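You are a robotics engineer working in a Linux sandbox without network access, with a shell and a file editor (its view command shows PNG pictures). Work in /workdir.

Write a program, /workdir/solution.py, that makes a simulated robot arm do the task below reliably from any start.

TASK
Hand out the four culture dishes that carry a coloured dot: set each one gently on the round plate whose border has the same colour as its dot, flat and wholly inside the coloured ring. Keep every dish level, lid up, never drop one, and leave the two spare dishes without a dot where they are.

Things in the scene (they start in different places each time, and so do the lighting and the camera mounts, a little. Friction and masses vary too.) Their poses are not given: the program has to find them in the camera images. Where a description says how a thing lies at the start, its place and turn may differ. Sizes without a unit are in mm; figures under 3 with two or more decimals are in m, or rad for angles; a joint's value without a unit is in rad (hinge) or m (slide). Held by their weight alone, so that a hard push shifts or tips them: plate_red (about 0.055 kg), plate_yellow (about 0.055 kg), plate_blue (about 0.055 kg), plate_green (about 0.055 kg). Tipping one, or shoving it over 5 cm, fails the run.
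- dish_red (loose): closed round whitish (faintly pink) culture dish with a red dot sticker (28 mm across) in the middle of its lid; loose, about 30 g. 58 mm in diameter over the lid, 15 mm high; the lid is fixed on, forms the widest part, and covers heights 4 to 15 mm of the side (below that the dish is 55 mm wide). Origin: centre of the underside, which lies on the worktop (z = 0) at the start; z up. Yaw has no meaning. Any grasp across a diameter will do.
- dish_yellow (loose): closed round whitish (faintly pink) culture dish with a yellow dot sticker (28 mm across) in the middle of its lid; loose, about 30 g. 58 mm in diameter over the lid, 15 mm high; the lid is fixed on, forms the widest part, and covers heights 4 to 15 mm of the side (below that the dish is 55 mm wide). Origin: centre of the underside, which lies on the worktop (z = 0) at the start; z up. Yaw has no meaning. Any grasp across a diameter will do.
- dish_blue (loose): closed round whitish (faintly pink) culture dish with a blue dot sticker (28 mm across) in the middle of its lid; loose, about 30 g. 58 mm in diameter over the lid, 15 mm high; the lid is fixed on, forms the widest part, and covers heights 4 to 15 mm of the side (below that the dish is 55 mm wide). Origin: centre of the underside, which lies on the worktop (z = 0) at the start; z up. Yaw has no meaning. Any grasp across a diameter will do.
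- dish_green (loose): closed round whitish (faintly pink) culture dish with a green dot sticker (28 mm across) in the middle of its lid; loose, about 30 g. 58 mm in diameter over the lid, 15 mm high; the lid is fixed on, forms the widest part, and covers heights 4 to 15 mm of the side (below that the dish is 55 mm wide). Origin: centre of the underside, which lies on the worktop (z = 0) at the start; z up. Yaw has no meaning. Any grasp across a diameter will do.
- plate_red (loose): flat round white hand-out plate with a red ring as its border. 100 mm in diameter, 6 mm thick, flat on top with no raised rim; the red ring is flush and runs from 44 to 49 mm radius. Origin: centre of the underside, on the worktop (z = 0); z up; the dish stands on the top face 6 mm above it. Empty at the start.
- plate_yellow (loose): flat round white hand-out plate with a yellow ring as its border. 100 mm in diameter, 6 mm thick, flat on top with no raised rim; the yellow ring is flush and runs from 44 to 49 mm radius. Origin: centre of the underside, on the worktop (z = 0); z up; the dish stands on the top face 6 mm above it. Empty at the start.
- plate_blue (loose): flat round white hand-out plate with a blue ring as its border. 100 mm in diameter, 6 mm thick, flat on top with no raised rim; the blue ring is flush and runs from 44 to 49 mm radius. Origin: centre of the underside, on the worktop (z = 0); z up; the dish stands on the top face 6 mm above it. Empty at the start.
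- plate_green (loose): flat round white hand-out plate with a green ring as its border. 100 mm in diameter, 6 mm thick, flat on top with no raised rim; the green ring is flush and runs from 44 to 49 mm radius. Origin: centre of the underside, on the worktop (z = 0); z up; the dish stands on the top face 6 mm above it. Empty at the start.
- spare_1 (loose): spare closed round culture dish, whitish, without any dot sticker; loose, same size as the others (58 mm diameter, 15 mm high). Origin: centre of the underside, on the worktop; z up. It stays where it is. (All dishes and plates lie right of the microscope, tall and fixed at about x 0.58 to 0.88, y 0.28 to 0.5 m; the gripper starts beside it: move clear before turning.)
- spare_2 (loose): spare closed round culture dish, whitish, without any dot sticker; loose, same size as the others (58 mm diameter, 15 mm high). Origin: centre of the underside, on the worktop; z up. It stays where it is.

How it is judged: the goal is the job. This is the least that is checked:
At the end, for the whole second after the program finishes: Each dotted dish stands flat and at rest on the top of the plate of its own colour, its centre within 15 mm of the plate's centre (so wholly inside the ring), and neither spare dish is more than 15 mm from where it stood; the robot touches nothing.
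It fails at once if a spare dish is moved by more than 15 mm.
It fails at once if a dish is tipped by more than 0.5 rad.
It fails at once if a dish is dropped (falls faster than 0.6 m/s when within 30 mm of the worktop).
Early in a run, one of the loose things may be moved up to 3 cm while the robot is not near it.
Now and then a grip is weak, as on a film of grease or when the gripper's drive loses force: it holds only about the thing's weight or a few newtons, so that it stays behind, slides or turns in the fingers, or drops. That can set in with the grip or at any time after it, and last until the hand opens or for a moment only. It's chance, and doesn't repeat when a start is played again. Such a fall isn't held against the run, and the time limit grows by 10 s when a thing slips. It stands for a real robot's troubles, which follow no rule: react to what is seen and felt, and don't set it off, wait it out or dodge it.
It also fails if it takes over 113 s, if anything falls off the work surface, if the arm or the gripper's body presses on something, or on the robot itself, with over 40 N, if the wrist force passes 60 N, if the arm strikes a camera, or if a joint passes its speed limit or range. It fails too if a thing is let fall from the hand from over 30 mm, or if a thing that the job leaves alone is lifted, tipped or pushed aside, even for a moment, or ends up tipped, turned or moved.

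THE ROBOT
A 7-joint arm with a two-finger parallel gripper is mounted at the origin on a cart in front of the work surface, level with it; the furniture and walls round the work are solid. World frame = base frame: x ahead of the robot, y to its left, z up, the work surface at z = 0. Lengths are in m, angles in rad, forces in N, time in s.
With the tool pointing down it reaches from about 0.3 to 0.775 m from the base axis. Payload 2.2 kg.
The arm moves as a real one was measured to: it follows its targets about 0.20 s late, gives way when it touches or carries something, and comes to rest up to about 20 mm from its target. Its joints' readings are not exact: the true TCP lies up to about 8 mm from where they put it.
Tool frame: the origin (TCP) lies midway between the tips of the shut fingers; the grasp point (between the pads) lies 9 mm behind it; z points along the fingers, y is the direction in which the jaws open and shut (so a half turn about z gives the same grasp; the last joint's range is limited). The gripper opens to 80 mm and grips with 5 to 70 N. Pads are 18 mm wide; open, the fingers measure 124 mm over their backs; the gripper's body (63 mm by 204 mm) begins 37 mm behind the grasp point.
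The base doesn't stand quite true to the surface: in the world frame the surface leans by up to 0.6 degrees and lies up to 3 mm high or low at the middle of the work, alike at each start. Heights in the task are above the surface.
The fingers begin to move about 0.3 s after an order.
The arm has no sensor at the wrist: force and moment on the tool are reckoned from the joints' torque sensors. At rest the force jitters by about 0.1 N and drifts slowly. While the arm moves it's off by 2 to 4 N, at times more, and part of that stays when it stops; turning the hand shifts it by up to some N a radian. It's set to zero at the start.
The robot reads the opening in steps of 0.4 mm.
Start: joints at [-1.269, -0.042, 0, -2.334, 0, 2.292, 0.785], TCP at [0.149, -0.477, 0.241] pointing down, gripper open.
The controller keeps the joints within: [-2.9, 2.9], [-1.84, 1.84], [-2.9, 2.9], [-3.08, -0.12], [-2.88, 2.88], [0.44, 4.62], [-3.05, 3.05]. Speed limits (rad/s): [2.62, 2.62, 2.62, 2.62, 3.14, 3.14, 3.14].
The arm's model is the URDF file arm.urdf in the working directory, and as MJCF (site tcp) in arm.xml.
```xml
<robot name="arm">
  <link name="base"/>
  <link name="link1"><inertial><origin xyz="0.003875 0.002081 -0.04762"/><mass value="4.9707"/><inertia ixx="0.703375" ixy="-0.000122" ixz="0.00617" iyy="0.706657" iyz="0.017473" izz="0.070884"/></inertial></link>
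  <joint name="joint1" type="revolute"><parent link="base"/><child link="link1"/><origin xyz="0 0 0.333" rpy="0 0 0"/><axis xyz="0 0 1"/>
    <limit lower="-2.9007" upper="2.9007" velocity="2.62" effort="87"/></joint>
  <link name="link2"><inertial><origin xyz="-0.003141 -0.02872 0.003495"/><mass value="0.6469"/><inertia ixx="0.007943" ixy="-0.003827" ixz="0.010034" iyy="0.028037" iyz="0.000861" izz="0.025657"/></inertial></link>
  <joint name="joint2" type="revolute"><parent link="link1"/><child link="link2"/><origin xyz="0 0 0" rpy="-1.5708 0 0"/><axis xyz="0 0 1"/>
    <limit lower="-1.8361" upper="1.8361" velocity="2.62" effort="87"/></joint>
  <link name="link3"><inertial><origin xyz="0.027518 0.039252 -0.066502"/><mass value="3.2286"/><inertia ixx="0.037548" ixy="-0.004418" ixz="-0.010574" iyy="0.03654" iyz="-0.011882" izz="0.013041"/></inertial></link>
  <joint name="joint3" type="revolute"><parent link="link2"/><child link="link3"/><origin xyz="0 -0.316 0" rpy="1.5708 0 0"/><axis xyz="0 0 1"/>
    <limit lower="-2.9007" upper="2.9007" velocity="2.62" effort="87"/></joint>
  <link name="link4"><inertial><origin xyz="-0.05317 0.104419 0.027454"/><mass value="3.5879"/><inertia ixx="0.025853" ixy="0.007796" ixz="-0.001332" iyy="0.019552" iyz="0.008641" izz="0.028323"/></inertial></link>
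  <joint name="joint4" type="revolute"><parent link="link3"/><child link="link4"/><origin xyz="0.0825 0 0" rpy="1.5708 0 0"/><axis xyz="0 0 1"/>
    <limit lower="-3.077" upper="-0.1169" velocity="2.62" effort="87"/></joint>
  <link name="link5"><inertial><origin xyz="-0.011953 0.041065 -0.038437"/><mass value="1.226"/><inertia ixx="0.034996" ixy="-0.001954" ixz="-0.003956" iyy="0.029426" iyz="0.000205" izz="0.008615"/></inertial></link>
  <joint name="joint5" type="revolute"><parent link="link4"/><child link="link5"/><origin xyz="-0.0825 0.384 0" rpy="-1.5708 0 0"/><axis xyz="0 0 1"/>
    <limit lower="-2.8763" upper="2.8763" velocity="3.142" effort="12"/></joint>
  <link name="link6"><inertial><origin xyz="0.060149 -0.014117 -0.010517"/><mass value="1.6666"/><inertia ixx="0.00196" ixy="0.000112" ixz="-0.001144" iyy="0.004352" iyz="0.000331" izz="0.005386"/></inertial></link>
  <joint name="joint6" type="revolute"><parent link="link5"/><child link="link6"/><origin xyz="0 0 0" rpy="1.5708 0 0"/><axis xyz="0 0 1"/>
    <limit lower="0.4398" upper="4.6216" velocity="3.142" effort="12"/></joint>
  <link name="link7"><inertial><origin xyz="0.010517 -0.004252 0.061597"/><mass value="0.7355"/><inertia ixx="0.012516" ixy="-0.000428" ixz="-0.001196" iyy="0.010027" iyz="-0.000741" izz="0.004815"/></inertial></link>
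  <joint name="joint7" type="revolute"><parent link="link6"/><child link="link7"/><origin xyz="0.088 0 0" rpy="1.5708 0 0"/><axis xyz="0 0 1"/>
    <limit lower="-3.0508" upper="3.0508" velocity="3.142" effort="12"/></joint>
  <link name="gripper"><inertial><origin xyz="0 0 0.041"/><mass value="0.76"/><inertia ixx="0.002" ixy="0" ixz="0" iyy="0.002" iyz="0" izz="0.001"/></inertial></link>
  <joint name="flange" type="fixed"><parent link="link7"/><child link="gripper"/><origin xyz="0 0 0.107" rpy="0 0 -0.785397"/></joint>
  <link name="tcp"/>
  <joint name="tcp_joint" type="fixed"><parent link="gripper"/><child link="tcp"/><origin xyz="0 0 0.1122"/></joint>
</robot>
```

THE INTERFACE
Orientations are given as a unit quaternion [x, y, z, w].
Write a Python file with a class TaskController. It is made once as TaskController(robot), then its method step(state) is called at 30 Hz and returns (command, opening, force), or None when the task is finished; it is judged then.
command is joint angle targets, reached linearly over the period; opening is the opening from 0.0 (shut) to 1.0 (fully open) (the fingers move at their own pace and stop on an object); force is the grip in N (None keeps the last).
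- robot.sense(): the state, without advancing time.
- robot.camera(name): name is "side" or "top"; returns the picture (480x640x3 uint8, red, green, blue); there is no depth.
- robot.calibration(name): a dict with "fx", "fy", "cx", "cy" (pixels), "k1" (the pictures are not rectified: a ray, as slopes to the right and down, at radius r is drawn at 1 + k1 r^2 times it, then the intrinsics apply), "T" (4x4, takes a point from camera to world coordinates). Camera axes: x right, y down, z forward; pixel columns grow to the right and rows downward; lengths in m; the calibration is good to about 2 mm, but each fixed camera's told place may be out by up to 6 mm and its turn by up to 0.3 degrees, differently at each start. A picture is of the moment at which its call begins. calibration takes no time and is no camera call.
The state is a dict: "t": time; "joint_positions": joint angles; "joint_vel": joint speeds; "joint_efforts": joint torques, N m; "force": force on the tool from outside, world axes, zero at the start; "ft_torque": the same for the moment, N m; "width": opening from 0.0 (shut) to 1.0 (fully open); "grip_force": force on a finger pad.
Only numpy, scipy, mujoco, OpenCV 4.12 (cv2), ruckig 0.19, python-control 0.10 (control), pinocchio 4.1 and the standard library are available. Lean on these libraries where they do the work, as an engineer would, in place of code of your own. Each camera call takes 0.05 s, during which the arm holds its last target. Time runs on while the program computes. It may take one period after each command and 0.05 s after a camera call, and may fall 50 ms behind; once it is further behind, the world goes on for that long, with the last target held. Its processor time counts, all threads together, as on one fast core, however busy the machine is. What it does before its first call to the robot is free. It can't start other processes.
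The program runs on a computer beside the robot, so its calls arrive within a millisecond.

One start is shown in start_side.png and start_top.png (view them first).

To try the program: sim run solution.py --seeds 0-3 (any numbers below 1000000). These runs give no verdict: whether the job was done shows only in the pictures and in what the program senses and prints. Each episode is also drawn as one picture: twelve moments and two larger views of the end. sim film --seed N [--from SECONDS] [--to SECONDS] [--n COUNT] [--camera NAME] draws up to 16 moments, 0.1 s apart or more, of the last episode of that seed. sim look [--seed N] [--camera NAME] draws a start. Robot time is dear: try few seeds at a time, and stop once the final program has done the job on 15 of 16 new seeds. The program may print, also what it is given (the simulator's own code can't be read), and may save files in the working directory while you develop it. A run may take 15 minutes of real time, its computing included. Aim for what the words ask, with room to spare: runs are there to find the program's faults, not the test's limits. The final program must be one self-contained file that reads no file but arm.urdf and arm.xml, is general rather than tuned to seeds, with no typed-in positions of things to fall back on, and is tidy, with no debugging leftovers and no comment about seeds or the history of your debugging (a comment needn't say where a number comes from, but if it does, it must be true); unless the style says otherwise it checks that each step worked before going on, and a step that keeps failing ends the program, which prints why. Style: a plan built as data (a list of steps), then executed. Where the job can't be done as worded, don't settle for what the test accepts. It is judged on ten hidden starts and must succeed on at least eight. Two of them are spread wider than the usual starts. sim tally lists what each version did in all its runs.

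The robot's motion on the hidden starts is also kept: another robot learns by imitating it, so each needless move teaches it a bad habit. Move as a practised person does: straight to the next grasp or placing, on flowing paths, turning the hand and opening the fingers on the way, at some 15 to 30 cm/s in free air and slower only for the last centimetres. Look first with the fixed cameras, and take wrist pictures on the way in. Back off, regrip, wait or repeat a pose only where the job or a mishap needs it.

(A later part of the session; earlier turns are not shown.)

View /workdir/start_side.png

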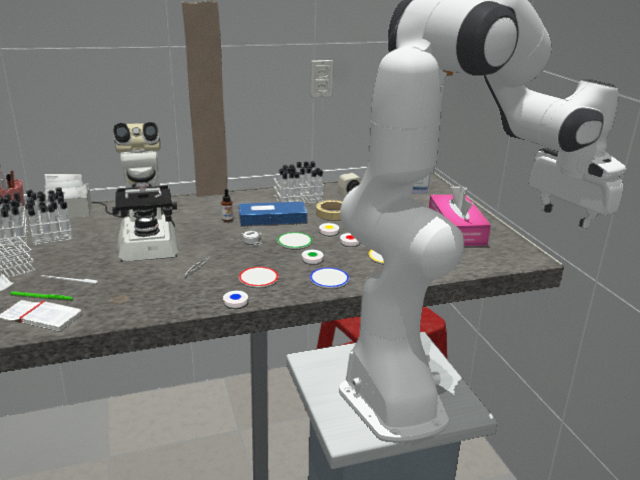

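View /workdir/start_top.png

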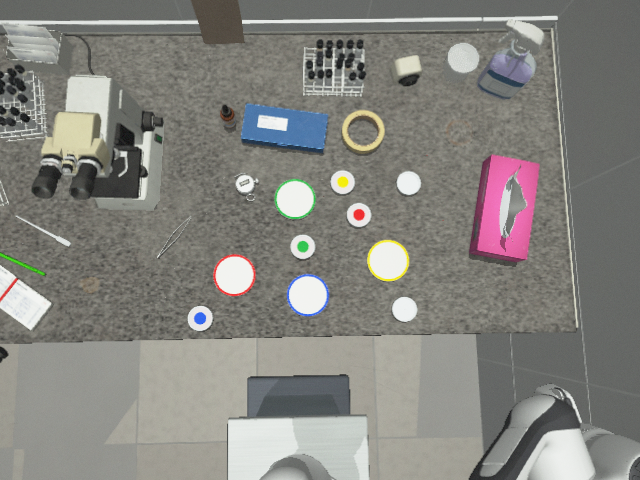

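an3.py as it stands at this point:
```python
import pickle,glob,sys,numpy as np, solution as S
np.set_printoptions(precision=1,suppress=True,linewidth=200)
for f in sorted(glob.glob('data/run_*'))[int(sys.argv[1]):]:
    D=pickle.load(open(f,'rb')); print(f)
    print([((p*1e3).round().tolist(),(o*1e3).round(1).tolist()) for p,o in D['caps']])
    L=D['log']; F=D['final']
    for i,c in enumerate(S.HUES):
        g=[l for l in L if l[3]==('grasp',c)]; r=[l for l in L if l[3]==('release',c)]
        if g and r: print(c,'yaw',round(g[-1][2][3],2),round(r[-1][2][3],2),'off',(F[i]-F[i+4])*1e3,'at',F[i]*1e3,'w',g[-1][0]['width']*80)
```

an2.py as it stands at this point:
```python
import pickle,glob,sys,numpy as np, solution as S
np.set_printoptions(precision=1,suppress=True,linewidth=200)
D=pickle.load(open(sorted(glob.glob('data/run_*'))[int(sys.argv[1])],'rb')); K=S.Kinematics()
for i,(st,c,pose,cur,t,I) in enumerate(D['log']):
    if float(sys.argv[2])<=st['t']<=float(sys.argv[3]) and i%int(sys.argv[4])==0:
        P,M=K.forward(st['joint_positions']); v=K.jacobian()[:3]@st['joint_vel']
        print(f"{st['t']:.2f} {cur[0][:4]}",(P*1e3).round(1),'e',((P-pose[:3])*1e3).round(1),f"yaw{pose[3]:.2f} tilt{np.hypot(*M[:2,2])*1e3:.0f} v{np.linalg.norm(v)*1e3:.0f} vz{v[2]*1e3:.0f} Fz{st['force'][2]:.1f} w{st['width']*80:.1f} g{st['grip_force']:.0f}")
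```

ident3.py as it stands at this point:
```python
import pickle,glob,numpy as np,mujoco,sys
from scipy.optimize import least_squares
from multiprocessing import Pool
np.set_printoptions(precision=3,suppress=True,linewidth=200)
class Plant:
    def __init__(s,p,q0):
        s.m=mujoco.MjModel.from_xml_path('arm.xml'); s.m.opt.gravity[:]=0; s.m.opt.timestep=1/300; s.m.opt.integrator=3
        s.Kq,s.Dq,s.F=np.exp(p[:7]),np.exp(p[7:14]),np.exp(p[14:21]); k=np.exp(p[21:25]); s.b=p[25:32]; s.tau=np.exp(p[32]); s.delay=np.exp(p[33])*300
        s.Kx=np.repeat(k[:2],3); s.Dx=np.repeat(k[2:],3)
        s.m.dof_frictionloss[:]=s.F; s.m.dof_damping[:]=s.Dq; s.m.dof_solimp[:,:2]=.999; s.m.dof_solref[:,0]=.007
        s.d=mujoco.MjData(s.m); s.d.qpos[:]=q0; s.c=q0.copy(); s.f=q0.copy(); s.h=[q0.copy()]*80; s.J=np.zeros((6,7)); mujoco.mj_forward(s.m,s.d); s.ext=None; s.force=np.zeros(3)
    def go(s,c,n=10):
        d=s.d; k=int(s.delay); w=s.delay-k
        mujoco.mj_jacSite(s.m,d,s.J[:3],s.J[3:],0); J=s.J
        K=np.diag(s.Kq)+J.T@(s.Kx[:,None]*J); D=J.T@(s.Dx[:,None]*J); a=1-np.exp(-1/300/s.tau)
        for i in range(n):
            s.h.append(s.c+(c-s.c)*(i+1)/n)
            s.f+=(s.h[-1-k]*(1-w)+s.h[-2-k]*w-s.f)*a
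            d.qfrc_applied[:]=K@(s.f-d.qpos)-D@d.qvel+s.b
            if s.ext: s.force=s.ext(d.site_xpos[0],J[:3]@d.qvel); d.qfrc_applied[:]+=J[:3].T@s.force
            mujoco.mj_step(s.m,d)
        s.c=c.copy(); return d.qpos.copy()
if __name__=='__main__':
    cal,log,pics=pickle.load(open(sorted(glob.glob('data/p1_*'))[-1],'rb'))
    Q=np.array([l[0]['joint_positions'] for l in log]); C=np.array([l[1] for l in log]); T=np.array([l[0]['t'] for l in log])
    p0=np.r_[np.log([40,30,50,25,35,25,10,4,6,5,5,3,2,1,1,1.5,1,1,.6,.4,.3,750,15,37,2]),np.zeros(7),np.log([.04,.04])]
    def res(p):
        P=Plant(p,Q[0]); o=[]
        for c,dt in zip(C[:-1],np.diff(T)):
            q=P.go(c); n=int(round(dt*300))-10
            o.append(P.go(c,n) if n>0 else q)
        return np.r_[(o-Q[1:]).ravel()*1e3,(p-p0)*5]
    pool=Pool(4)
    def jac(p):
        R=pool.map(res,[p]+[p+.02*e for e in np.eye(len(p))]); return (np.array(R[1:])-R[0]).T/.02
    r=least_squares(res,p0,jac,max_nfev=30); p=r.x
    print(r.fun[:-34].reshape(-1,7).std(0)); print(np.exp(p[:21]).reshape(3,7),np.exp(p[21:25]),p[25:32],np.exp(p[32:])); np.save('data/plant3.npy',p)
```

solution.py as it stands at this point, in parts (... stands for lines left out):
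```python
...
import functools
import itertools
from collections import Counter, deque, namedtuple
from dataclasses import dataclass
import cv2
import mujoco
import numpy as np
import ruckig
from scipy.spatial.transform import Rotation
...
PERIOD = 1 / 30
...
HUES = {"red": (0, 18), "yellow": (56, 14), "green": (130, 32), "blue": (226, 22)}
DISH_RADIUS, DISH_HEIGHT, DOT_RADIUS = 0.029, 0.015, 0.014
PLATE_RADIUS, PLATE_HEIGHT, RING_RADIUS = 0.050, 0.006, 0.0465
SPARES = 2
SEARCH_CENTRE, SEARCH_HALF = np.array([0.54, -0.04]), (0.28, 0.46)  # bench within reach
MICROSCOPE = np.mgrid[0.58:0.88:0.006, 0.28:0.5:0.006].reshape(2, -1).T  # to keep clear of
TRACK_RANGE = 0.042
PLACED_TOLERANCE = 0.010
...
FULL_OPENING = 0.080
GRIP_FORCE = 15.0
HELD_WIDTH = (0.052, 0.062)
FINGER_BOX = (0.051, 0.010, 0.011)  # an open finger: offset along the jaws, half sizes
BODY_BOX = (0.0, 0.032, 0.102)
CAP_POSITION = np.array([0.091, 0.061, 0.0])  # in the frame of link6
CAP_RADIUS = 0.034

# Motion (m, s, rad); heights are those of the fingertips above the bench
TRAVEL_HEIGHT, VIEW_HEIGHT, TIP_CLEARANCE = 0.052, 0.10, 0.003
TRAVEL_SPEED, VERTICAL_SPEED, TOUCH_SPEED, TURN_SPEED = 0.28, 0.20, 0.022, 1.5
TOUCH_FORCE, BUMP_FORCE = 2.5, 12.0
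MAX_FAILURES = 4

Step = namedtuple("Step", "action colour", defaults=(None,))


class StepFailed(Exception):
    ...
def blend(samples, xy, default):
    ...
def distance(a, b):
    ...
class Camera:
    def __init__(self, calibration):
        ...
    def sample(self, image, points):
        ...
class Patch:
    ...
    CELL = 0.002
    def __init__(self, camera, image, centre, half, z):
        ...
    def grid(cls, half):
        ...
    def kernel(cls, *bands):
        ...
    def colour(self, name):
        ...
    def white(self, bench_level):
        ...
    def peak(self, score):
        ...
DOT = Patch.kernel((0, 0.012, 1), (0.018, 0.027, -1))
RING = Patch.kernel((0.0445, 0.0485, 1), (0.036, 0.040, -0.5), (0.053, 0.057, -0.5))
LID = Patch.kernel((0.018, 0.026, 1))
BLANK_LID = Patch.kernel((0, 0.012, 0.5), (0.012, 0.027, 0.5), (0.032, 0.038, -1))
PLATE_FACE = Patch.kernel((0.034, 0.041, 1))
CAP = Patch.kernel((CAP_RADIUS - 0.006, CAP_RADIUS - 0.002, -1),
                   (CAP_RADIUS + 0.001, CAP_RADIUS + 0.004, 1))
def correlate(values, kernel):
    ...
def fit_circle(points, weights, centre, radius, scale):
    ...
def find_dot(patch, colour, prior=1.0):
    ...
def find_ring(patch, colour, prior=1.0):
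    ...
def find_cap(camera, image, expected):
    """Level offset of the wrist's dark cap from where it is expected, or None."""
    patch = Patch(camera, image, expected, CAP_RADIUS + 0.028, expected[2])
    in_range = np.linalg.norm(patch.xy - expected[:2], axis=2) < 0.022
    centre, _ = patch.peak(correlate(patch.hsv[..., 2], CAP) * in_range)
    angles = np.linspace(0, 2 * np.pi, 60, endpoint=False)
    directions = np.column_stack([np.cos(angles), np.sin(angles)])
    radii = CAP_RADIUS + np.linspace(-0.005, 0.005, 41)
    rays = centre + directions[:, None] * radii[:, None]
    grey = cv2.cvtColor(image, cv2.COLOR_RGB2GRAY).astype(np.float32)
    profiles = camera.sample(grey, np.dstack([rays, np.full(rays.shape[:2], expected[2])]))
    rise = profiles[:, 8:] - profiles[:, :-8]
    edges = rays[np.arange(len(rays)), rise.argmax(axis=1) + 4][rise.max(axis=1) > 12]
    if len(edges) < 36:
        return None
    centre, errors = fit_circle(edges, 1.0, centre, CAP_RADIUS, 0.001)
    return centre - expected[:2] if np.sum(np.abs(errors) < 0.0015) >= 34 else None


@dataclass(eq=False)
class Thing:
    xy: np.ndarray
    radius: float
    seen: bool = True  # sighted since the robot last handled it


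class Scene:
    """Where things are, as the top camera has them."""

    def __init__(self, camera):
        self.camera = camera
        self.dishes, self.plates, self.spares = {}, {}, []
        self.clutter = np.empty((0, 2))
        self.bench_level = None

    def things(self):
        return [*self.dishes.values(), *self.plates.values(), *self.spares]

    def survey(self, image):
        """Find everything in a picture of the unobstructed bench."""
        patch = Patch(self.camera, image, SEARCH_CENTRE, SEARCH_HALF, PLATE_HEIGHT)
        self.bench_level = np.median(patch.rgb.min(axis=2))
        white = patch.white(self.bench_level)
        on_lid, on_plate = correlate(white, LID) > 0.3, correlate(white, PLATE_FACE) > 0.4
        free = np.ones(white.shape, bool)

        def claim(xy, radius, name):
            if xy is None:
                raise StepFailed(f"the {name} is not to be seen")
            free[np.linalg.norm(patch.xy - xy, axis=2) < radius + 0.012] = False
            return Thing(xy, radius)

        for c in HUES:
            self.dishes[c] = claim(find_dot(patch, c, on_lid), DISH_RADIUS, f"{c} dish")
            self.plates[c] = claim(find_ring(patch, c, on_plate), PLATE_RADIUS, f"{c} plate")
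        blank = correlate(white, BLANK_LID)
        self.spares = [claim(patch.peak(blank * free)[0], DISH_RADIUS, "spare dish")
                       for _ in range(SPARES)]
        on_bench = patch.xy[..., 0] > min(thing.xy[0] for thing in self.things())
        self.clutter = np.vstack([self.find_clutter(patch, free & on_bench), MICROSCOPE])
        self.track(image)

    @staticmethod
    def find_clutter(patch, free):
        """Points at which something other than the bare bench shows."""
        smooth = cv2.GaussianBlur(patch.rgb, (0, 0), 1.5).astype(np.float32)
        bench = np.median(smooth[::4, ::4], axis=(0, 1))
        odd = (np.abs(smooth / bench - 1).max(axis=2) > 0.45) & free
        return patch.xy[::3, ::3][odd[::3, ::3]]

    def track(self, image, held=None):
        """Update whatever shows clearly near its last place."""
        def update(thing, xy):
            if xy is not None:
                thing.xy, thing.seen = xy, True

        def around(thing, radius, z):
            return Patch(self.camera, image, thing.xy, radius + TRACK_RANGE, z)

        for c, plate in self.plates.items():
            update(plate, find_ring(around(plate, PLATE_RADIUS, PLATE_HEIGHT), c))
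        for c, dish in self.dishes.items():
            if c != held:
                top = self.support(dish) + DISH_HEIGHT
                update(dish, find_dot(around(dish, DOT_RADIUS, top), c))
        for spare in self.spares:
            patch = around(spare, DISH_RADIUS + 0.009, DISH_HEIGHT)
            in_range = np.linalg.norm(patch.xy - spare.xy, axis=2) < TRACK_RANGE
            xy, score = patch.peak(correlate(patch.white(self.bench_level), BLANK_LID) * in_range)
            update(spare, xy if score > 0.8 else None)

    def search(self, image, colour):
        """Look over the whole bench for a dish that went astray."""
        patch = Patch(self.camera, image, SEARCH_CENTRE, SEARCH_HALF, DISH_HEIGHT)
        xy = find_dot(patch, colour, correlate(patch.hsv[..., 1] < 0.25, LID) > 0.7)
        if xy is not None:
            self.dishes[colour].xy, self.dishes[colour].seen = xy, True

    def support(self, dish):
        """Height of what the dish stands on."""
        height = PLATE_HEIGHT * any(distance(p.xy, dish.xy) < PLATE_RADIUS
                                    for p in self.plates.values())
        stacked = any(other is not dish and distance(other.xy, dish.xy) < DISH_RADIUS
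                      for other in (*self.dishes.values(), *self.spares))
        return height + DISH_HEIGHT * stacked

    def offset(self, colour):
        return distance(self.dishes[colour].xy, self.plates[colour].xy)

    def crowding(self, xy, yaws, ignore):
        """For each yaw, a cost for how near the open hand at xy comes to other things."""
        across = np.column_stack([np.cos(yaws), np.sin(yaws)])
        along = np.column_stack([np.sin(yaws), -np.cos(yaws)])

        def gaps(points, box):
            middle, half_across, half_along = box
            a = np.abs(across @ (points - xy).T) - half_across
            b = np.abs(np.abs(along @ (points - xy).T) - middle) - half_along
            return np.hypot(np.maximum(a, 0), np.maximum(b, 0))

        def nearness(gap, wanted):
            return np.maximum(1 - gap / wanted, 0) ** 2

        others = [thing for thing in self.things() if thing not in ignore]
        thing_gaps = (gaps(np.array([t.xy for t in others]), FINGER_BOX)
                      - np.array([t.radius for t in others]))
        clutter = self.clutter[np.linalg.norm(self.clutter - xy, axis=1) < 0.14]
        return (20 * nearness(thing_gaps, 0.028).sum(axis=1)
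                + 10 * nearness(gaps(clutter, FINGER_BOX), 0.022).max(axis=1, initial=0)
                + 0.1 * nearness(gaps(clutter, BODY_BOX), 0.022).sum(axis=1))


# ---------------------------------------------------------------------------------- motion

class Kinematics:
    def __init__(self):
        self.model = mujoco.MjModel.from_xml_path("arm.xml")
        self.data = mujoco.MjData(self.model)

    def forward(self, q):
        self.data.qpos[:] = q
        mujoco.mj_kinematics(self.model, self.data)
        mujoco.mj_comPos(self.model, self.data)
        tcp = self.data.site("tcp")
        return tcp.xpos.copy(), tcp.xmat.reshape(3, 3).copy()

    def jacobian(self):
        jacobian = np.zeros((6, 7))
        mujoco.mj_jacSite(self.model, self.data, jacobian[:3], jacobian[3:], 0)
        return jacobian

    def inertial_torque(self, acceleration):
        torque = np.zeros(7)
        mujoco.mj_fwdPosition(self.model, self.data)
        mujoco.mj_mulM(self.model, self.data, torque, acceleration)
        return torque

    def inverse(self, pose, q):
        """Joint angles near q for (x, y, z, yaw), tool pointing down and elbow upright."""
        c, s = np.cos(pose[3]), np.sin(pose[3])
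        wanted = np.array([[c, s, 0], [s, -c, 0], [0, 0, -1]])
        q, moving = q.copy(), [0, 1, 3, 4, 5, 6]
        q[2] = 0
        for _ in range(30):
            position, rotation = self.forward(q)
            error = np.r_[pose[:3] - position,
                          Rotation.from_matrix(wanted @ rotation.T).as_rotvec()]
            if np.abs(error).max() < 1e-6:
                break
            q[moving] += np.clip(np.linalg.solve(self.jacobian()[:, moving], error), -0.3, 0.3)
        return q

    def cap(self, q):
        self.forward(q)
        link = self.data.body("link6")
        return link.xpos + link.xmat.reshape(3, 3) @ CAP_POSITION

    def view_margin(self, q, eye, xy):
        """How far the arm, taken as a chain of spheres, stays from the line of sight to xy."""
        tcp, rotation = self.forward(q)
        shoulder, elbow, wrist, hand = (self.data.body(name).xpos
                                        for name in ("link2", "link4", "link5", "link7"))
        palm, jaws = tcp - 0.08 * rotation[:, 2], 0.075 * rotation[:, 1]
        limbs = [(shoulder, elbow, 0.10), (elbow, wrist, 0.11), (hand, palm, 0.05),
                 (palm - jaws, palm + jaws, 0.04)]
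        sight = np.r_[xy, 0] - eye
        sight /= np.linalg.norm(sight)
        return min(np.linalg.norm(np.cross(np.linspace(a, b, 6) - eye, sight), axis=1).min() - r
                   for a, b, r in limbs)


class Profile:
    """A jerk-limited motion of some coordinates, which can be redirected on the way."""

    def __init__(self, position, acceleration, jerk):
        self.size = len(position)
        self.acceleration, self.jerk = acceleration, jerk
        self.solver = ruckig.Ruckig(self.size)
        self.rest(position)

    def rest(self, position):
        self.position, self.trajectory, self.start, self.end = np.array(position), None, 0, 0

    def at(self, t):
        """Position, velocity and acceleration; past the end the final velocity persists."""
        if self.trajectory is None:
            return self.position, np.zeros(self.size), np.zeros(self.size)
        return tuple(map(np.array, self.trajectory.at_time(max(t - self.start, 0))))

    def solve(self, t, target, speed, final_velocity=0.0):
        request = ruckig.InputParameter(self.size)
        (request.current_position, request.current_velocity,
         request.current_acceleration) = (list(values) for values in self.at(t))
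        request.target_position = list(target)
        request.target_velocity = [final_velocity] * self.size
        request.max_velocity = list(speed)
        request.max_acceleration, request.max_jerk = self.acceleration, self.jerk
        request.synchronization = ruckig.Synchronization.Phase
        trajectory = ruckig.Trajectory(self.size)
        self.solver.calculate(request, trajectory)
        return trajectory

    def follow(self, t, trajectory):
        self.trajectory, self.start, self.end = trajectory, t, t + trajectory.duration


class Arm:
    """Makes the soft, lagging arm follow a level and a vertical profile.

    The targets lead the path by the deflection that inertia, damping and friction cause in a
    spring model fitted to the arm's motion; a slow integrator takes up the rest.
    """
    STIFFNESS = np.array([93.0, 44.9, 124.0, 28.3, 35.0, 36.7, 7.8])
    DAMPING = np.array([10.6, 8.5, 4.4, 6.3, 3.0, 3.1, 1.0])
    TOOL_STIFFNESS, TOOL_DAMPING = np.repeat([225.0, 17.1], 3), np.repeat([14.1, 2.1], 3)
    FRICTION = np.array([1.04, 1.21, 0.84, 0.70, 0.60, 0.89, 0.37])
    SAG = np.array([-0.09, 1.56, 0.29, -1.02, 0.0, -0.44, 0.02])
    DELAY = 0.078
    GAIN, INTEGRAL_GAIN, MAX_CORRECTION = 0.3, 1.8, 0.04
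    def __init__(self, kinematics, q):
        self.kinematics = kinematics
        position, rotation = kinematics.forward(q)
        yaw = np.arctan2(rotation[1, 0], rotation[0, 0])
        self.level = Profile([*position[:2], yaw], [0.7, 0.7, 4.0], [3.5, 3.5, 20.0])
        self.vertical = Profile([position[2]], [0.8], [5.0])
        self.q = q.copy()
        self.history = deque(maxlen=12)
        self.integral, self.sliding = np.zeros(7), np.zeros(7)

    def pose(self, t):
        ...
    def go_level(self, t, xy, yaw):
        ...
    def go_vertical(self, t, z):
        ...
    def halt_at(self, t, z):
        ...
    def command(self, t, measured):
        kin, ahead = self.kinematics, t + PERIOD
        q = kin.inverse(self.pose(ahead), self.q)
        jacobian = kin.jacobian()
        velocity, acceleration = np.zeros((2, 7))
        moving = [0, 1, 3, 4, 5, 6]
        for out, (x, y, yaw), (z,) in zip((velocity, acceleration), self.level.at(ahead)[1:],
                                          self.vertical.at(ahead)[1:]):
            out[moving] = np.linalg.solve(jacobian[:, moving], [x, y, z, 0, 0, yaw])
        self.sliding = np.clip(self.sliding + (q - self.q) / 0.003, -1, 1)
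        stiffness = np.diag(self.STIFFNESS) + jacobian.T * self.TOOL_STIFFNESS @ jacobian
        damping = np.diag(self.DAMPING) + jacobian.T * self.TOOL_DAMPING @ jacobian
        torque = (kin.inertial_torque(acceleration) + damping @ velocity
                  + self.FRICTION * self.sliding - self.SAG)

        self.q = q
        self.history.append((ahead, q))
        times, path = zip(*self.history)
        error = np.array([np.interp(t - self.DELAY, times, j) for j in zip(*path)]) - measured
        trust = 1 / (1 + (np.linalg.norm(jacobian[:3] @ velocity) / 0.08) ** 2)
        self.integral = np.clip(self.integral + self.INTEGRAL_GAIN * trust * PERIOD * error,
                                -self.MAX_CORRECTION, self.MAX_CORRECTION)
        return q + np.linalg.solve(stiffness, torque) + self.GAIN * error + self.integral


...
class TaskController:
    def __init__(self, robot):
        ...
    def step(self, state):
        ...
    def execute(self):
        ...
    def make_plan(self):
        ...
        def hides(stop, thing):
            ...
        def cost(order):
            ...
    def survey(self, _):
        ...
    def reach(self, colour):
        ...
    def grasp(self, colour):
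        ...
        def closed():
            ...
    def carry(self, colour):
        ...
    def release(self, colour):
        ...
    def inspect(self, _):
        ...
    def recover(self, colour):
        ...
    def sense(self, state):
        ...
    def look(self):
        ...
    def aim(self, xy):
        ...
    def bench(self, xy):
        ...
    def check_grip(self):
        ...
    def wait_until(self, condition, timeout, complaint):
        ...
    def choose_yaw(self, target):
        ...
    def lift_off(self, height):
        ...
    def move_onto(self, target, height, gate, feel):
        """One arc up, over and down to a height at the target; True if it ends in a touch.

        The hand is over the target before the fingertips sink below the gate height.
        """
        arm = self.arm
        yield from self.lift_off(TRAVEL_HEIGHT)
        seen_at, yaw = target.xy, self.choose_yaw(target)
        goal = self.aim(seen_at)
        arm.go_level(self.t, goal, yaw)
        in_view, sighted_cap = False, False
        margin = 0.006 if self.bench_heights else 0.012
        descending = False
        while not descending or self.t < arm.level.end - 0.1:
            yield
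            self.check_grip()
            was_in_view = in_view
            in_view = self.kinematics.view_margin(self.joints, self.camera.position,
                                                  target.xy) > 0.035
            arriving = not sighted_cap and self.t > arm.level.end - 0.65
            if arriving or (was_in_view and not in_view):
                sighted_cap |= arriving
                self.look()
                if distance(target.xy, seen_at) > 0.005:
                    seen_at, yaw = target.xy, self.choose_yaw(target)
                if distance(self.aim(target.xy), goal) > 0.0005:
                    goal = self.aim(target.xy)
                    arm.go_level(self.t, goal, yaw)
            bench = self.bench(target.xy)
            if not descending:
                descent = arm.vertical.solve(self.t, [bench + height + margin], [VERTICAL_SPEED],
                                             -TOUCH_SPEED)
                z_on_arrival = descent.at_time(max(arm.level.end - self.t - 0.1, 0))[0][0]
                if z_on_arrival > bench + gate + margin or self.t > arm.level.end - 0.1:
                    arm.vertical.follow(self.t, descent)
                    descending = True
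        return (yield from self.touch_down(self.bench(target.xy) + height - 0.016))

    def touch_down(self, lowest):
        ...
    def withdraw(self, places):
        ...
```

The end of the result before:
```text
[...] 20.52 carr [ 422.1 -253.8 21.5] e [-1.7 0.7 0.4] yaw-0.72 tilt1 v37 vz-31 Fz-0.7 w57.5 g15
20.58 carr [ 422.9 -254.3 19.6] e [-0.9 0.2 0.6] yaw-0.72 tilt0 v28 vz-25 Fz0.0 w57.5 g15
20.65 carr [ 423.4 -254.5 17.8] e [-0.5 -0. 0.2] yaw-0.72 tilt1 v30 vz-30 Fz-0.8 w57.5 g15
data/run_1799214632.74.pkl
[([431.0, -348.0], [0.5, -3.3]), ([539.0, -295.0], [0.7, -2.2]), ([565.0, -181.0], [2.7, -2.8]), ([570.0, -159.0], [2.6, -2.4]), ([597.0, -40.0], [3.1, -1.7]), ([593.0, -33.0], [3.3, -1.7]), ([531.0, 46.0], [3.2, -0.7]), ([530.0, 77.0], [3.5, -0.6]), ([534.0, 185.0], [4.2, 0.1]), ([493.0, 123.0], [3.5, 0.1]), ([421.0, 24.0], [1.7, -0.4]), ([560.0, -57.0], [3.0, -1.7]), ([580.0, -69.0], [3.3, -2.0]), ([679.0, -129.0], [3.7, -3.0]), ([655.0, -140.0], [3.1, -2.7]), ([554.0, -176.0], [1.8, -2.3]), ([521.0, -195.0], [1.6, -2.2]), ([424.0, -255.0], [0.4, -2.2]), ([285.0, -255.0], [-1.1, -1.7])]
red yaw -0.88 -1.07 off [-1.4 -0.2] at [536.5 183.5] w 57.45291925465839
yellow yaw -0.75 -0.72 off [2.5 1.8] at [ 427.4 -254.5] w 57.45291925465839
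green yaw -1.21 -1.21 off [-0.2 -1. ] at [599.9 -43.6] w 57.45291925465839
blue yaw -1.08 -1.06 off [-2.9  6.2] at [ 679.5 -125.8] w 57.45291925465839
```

```bash
cd /workdir; python - <<'E'
import pickle,glob,numpy as np,cv2,solution as S
np.set_printoptions(precision=1,suppress=True,linewidth=200)
D=pickle.load(open(sorted(glob.glob('data/run_*'))[-1],'rb'))
for t,c,x in D['looks']: print(round(t,1),c,x[3]*1e3,x[7]*1e3,'|',x[0]*1e3,x[1]*1e3)
cam=S.Camera(D['cal']['top']); o=[]
for (n,st,im) in D['pics']:
    if 9<st['t']<19:
        p=S.Patch(cam,im,[.55,-.04],(.2,.2),.015); v=p.rgb[::-1,::-1,::-1].copy(); v=cv2.resize(v,None,fx=2,fy=2); cv2.putText(v,f"{st['t']:.1f}",(5,20),0,.6,(0,0,255)); o.append(v)
o+=[o[0]*0]*12
cv2.imwrite('m.png',np.vstack([np.hstack(o[i:i+4]) for i in(0,4,8)]))
E
python an2.py -1 12.7 13.6 1
```

View /workdir/m.png

```text
1.8 ('reach', 'green') [423.5  24.7] [ 682.5 -132. ] | [533.6  43.6] [ 546.8 -191.3]
3.0 ('grasp', 'green') [423.4  24.8] [ 682.4 -132. ] | [533.5  43.6] [ 546.8 -191.3]
4.7 ('carry', 'green') [423.4  24.8] [ 682.7 -131.5] | [533.6  43.6] [ 546.8 -191.3]
4.8 ('carry', 'green') [423.4  24.7] [ 682.7 -131.8] | [533.5  43.6] [ 546.8 -191.3]
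5.9 ('release', 'green') [423.4  24.7] [ 682.5 -132.3] | [533.5  43.6] [ 556.5 -178.4]
6.9 ('reach', 'red') [423.4  24.7] [ 682.5 -132.2] | [533.5  43.6] [ 556.5 -178.5]
8.0 ('grasp', 'red') [423.4  24.7] [ 682.5 -132. ] | [533.5  43.6] [ 556.5 -178.5]
9.4 ('carry', 'red') [423.4  24.7] [ 682.5 -132. ] | [533.   76.2] [ 556.5 -178.5]
10.6 ('release', 'red') [423.7  24.6] [ 682.5 -132. ] | [537.2 184.3] [ 556.5 -178.5]
11.9 ('reach', 'blue') [423.7  24.6] [ 682.5 -132. ] | [537.2 184.3] [ 556.5 -178.5]
13.0 ('grasp', 'blue') [423.7  24.6] [ 682.4 -132. ] | [536.4 183.3] [ 556.5 -178.5]
14.9 ('carry', 'blue') [563.1 -58.5] [ 682.6 -132.1] | [536.5 183.5] [ 556.5 -178.5]
14.9 ('carry', 'blue') [583.1 -70.3] [ 682.7 -132.4] | [536.5 183.4] [ 556.5 -178.5]
16.1 ('release', 'blue') [ 681.9 -131.2] [ 682.7 -132.4] | [536.5 183.5] [ 556.3 -178.6]
17.3 ('reach', 'yellow') [ 681.9 -131.2] [ 682.7 -132.4] | [536.5 183.5] [ 556.3 -178.6]
18.4 ('grasp', 'yellow') [ 679.5 -125.7] [ 682.5 -132. ] | [536.5 183.5] [ 556.3 -178.6]
19.8 ('carry', 'yellow') [ 679.5 -125.8] [ 682.4 -132. ] | [536.5 183.5] [ 523.3 -197. ]
20.9 ('release', 'yellow') [ 679.5 -125.8] [ 682.4 -132. ] | [536.5 183.5] [ 424.8 -257.2]
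22.9 ('inspect', None) [ 679.5 -125.8] [ 682.5 -132. ] | [536.5 183.5] [ 427.4 -254.5]
12.70 reac [421.5  24.   10. ] e [ 1.1 -1.6  0.6] yaw-1.08 tilt1 v36 vz-35 Fz0.0 w79.8 g0
12.73 reac [421.4  23.9   8.8] e [ 1.  -1.6  0.2] yaw-1.08 tilt1 v34 vz-34 Fz0.2 w79.8 g0
12.77 reac [421.3  23.9   7.7] e [ 0.8 -1.6 -0.1] yaw-1.08 tilt1 v33 vz-33 Fz-0.3 w79.8 g0
12.80 reac [421.2  23.9   6.6] e [ 0.7 -1.6 -0.5] yaw-1.08 tilt2 v30 vz-30 Fz-0.7 w79.8 g0
12.83 reac [421.1  23.9   5.6] e [ 0.6 -1.6 -0.7] yaw-1.08 tilt2 v30 vz-30 Fz0.3 w79.8 g0
12.87 reac [421.   23.9   4.7] e [ 0.5 -1.6 -1. ] yaw-1.08 tilt2 v28 vz-27 Fz0.2 w79.8 g0
12.90 gras [421.1  23.9   4. ] e [ 0.6 -1.6  0. ] yaw-1.08 tilt1 v3 vz-0 Fz25.6 w79.8 g14
12.93 gras [421.   23.9   4.1] e [ 0.5 -1.6  0.1] yaw-1.08 tilt1 v5 vz-4 Fz4.7 w79.8 g2
13.02 gras [421.1  23.9   4.2] e [ 0.6 -1.6  0.1] yaw-1.08 tilt1 v5 vz3 Fz0.2 w79.8 g0
13.05 gras [421.2  23.9   4.3] e [ 0.7 -1.6 -0. ] yaw-1.08 tilt1 v2 vz2 Fz0.1 w79.8 g0
13.08 gras [421.3  23.9   4.4] e [ 0.8 -1.6 -0.5] yaw-1.08 tilt1 v10 vz8 Fz0.1 w79.8 g0
13.12 gras [421.5  23.9   4.8] e [ 1.1 -1.6 -0.8] yaw-1.08 tilt1 v18 vz15 Fz-0.3 w79.8 g0
13.15 gras [421.7  24.    5.3] e [ 1.3 -1.6 -1. ] yaw-1.08 tilt1 v15 vz14 Fz-0.6 w79.8 g0
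13.18 gras [421.9  24.    5.7] e [ 1.4 -1.5 -1.1] yaw-1.08 tilt1 v10 vz9 Fz-0.1 w79.8 g0
13.22 gras [421.9  24.    5.9] e [ 1.5 -1.5 -1. ] yaw-1.08 tilt1 v8 vz8 Fz-0.8 w79.4 g0
13.25 gras [422.   24.    6.2] e [ 1.6 -1.5 -0.8] yaw-1.08 tilt2 v9 vz8 Fz-1.6 w77.9 g0
13.28 gras [422.1  24.    6.5] e [ 1.7 -1.5 -0.5] yaw-1.08 tilt2 v10 vz10 Fz-1.3 w75.2 g0
13.32 gras [422.2  24.    6.8] e [ 1.7 -1.5 -0.2] yaw-1.08 tilt2 v11 vz11 Fz-0.6 w72.5 g0
13.35 gras [422.2  24.    7.2] e [ 1.8 -1.5  0.2] yaw-1.08 tilt2 v10 vz10 Fz-0.5 w69.4 g0
13.38 gras [422.2  24.    7.5] e [ 1.8 -1.5  0.5] yaw-1.08 tilt2 v9 vz9 Fz-1.0 w65.9 g0
13.42 gras [422.2  24.    7.8] e [ 1.7 -1.5  0.8] yaw-1.08 tilt3 v8 vz8 Fz-0.7 w62.9 g0
13.45 gras [422.1  24.    8. ] e [ 1.7 -1.5  1. ] yaw-1.08 tilt3 v6 vz6 Fz-0.6 w59.4 g0
13.48 gras [422.   24.    8.2] e [ 1.6 -1.5  1.1] yaw-1.08 tilt3 v5 vz3 Fz-1.2 w57.5 g15
13.52 gras [421.8  24.    8.2] e [ 1.4 -1.5  1.2] yaw-1.08 tilt2 v6 vz0 Fz-0.8 w57.5 g15
13.55 carr [421.6  24.    8.2] e [ 1.2 -1.5  1.2] yaw-1.08 tilt2 v9 vz-3 Fz-1.4 w57.5 g15
13.58 carr [421.4  24.1   8.1] e [ 1.  -1.4  1.1] yaw-1.08 tilt2 v10 vz-4 Fz-1.3 w57.5 g15
```

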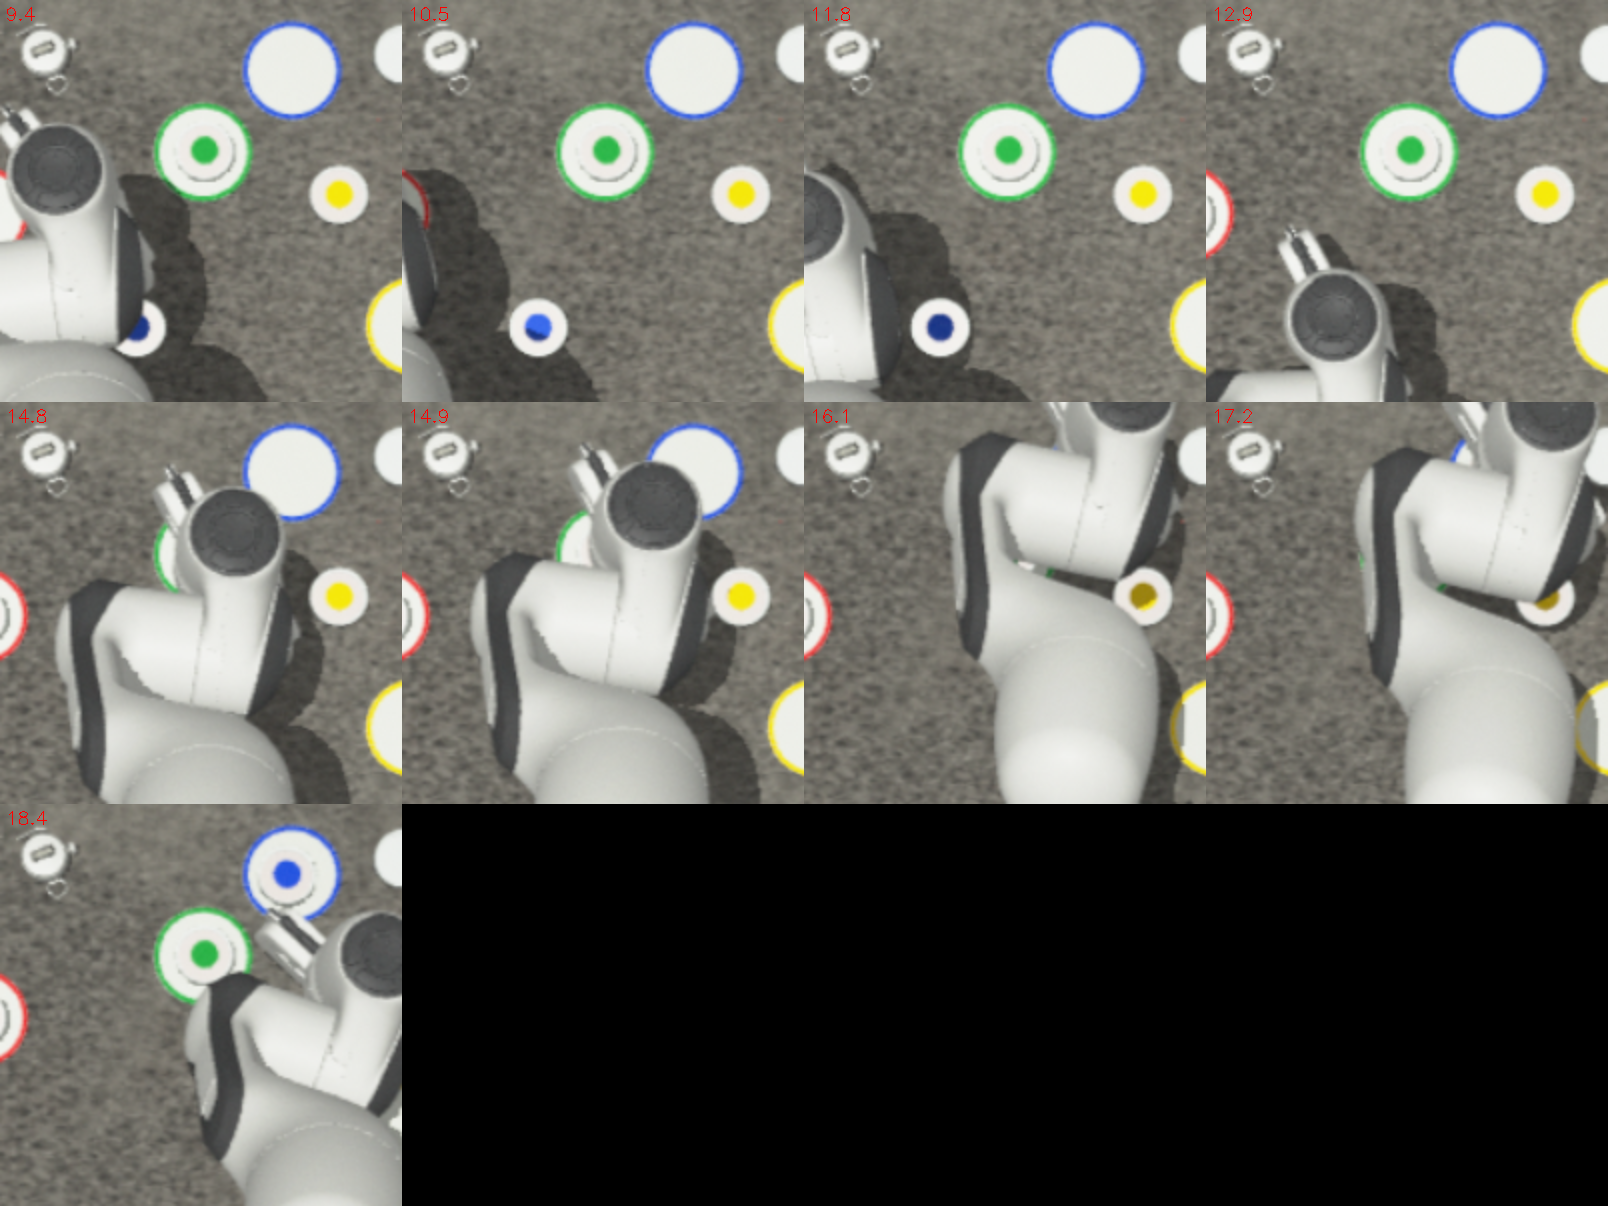

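```bash
cd /workdir; cat > ident4.py <<'E'
import pickle,glob,numpy as np,sys,solution as S
from ident3 import Plant
from scipy.optimize import least_squares
from multiprocessing import Pool
np.set_printoptions(precision=3,suppress=True,linewidth=200)
cal,log,pics=pickle.load(open(sorted(glob.glob('data/p1_*'))[-1],'rb'))
logs=[log]+[pickle.load(open(f,'rb'))['log'] for f in sorted(glob.glob('data/run_*'))[-int(sys.argv[1]):]]
K=S.Kinematics(); segs=[]
for k,L in enumerate(logs):
    Q=np.array([l[0]['joint_positions'] for l in L]); C=np.array([l[1] for l in L]); T=np.array([l[0]['t'] for l in L])
    if k==0: segs.append((Q,C,T,1));continue
    # free-air pieces: from rest after each finger action until just before the touch
    act=[l[3] for l in L]; st=[0]+[i-6 for i in range(1,len(L)) if act[i]!=act[i-1] and act[i-1][0] in('grasp','release')]
    for a in st:
        b=next((i for i in range(a+8,len(L)) if act[i][0] in('grasp','release')),len(L))-4
        segs.append((Q[a:b],C[a:b],T[a:b],0))
p0=np.load('data/plant3.npy')
def res(p):
    R=[]
    for Q,C,T,first in segs:
        P=Plant(p,Q[0]); o=[]
        if not first: P.c=C[0].copy(); P.f=C[0].copy(); P.h=[C[0].copy()]*80
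        for c,dt in zip(C[:-1],np.diff(T)):
            n=int(round(dt*300))-10
            if first: q=P.go(c); o.append(P.go(c,n) if n>0 else q)
            else:
                if n>0: P.go(P.c,n)
                o.append(P.go(c))
        R.append((o-Q[1:]).ravel()*1e3)
    return np.r_[np.concatenate(R),(p-p0)*5]
print(res(p0)[:-34].reshape(-1,7).std(0))
pool=Pool(4)
def jac(p):
    R=pool.map(res,[p]+[p+.02*e for e in np.eye(len(p))]); return (np.array(R[1:])-R[0]).T/.02
r=least_squares(res,p0,jac,max_nfev=25,loss='soft_l1',f_scale=2); p=r.x
print(r.fun[:-34].reshape(-1,7).std(0)); print(np.exp(p[:21]).reshape(3,7),np.exp(p[21:25]),p[25:32],np.exp(p[32:])); np.save('data/plant4.npy',p)
E
OMP_NUM_THREADS=1 python ident4.py 1
```

```text
[1.738 2.43  1.405 3.007 0.017 1.893 0.951]
[0.941 2.134 0.449 2.664 0.024 1.716 0.635]
[[ 98.394  53.911 117.867  29.16   35.373  47.38   13.568]
 [ 12.315  10.63    4.128   6.744   2.999   4.76    1.688]
 [  1.221   1.315   1.084   0.807   0.6     1.06    0.49 ]] [236.679  19.936  12.324   2.517] [ 0.092  1.73   0.041 -0.982  0.05  -0.438  0.02 ] [0.01  0.066]
```

```bash
cd /workdir; sed -i 's/^        s.Kx=np.repeat(k\[:2\],3); s.Dx=np.repeat(k\[2:\],3)/&\n        if len(p)>34: s.m.dof_armature[:]*=np.exp(p[34:41])/' ident3.py
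sed -i "s/^p0=np.load('data\/plant3.npy')/p0=np.r_[np.load('data\/plant4.npy')[:34],np.zeros(7)]/; s/:-34\]/:-41]/g; s/np.exp(p\[32:\])); np.save('data\/plant4.npy'/np.exp(p[32:])); np.save('data\/plant5.npy'/; s/max_nfev=25/max_nfev=40/" ident4.py; OMP_NUM_THREADS=1 python ident4.py 1
```

```text
[0.941 2.134 0.449 2.664 0.024 1.716 0.635]
[0.826 1.684 0.476 2.284 0.022 1.55  0.488]
[[ 86.166 108.428 169.863  40.247  35.573  71.413  21.153]
 [ 12.875  20.829   4.99   10.014   2.999   7.574   2.795]
 [  1.159   2.396   1.496   1.134   0.6     1.554   0.699]] [302.453  26.705  14.976   3.551] [ 0.043  2.74   0.017 -1.307  0.061 -0.602  0.031] [ 0.009  0.06   2.075 10.808  0.982  1.262  1.022  6.029  3.521]
```

```bash
cd /workdir; python - <<'E'
s=open('solution.py').read()
a=s.index("    STIFFNESS = np"); b=s.index("    GAIN, INTEGRAL")
s=s[:a]+'''    STIFFNESS = np.array([86.0, 108.0, 170.0, 40.2, 35.6, 71.4, 21.2])
    DAMPING = np.array([12.9, 20.8, 5.0, 10.0, 3.0, 7.6, 2.8])
    TOOL_STIFFNESS, TOOL_DAMPING = np.repeat([302.0, 26.7], 3), np.repeat([15.0, 3.6], 3)
    EXTRA_INERTIA = np.array([0.17, 1.17, 0.0, 0.02, 0.0, 0.16, 0.07])
    FRICTION = np.array([1.16, 2.40, 1.50, 1.13, 0.60, 1.55, 0.70])
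    SAG = np.array([0.04, 2.74, 0.02, -1.31, 0.0, -0.60, 0.03])
    DELAY = 0.07
'''+s[b:]
s=s.replace("torque = (kin.inertial_torque(acceleration) + damping @ velocity\n                  + self.FRICTION","torque = (kin.inertial_torque(acceleration) + self.EXTRA_INERTIA * acceleration\n                  + damping @ velocity + self.FRICTION")
s=s.replace("0.28, 0.20, 0.022, 1.5","0.27, 0.18, 0.017, 1.5").replace("[0.8], [5.0]","[0.6], [3.5]")
s=s.replace("                sighted_cap |= arriving\n","                sighted_cap = self.t > arm.level.end - 0.9\n")
open('solution.py','w').write(s)
E
cat solution.py logger.txt > dev.py; sim run dev.py --seeds 1-4; python an3.py -4 | grep -v '^\[('
```

```text
seed 1: ran (26.48 s, 0.15 s of it while the program computed)
  peaks (forces smoothed over 0.04 s; joint_speed as a share of its limit): {'wrist_N': 8.71, 'joint_speed': 0.38}
  printed:
    13.3 moved dyellow [-2.5 -3.2]
    21.8 moved s1 [ 4. -4.]
    23.3 moved s1 [-4.  4.]
    25.2 moved dgreen [-3.6 -2.8]
    25.2 s: done; dishes seen off their plates' centres by red 2.0 mm, yellow 6.4 mm, green 2.9 mm, blue 2.6 mm
    bench [([0.42, -0.29], np.float64(2.6)), ([0.58, 0.21], np.float64(5.1)), ([0.39, -0.14], np.float64(3.2)), ([0.54, -0.28], np.float64(2.6))]
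seed 2: ran (26.22 s, 0.14 s of it while the program computed)
  peaks (forces smoothed over 0.04 s; joint_speed as a share of its limit): {'wrist_N': 8.97, 'joint_speed': 0.47}
  printed:
    1.5 moved dblue [ 9.4 27.3]
    10.0 moved dblue [3.6 2.5]
    11.8 moved s1 [0. 4.]
    14.2 moved s1 [ 0. -4.]
    21.9 moved s2 [-4. -2.]
    23.1 moved s2 [4. 2.]
    24.9 s: done; dishes seen off their plates' centres by red 1.8 mm, yellow 3.9 mm, green 4.5 mm, blue 1.7 mm
    bench [([0.4, -0.16], np.float64(3.1)), ([0.67, -0.24], np.float64(2.4)), ([0.51, -0.05], np.float64(3.5)), ([0.7, -0.01], np.float64(4.1))]
seed 3: ran (27.15 s, 0.2 s of it while the program computed)
  peaks (forces smoothed over 0.04 s; joint_speed as a share of its limit): {'wrist_N': 8.04, 'joint_speed': 0.33}
  printed:
    3.8 moved dred [-20.1   0.5]
    25.8 s: done; dishes seen off their plates' centres by red 2.0 mm, yellow 1.0 mm, green 2.9 mm, blue 1.0 mm
    bench [([0.52, 0.01], np.float64(3.9)), ([0.59, -0.16], np.float64(2.8)), ([0.65, -0.25], np.float64(2.8)), ([0.43, 0.1], np.float64(4.3))]
seed 4: ran (27.17 s, 0.14 s of it while the program computed)
  peaks (forces smoothed over 0.04 s; joint_speed as a share of its limit): {'wrist_N': 7.64, 'joint_speed': 0.43}
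  printed:
    5.2 moved pred [-8.7 15.8]
    15.0 moved dyellow [-1.7 -3.7]
    21.0 moved dgreen [-0.3  4.2]
    21.0 no cap
    25.9 s: done; dishes seen off their plates' centres by red 3.3 mm, yellow 2.6 mm, green 4.8 mm, blue 2.5 mm
    bench [([0.48, -0.04], np.float64(3.5)), ([0.52, 0.06], np.float64(4.1)), ([0.61, -0.01], np.float64(3.5)), ([0.66, -0.22], np.float64(2.7))]
seed 1 drawn, picture: /workdir/pics/film_9_1.png
seed 2 drawn, picture: /workdir/pics/film_9_2.png
seed 3 drawn, picture: /workdir/pics/film_9_3.png
seed 4 drawn, picture: /workdir/pics/film_9_4.png
4 run
data/run_1799214841.14.pkl
red yaw -0.78 -0.75 off [0.7 1.9] at [654.4 -35.2] w 57.45291925465839
yellow yaw -0.72 -0.72 off [0.5 0.9] at [529.9 129.2] w 57.45291925465839
green yaw -0.29 -0.29 off [-2.8  0.6] at [447.9 245. ] w 57.45291925465839
blue yaw -1.28 -1.26 off [-0.7 -0.7] at [ 476.7 -246.7] w 57.45291925465839
data/run_1799214842.09.pkl
red yaw -1.04 -1.11 off [-2. -0.] at [641.8  18.8] w 57.45291925465839
yellow yaw -1.31 -1.3 off [-0.5 -6.4] at [409.9 146.6] w 57.45291925465839
green yaw -1.87 -1.76 off [-2.8 -0.8] at [504.4  -7.8] w 57.45291925465839
blue yaw -1.3 -1.3 off [-1.2  2.3] at [ 551.5 -138.7] w 57.45291925465839
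data/run_1799214846.83.pkl
red yaw -0.93 -0.95 off [ 2.3 -2.3] at [ 449.9 -206.1] w 57.45291925465839
yellow yaw -1.2 -1.22 off [-2.5 -0.5] at [541.6 196. ] w 57.45291925465839
green yaw -1.25 -1.24 off [-0.9  4.7] at [ 570.1 -335.6] w 57.45291925465839
blue yaw -1.31 -1.24 off [-0.8 -2.4] at [393.3 214.7] w 57.45291925465839
data/run_1799214851.46.pkl
red yaw -1.3 -1.27 off [ 0.5 -1.7] at [465.   57.4] w 57.45291925465839
yellow yaw 0.43 0.4 off [-2.   3.3] at [481.4 206.9] w 57.45291925465839
green yaw -1.31 -1.3 off [-1.9  4.1] at [ 651.7 -103.5] w 57.45291925465839
blue yaw -1.26 -1.27 off [ 1.7 -0.1] at [ 506.3 -266.4] w 57.45291925465839
```

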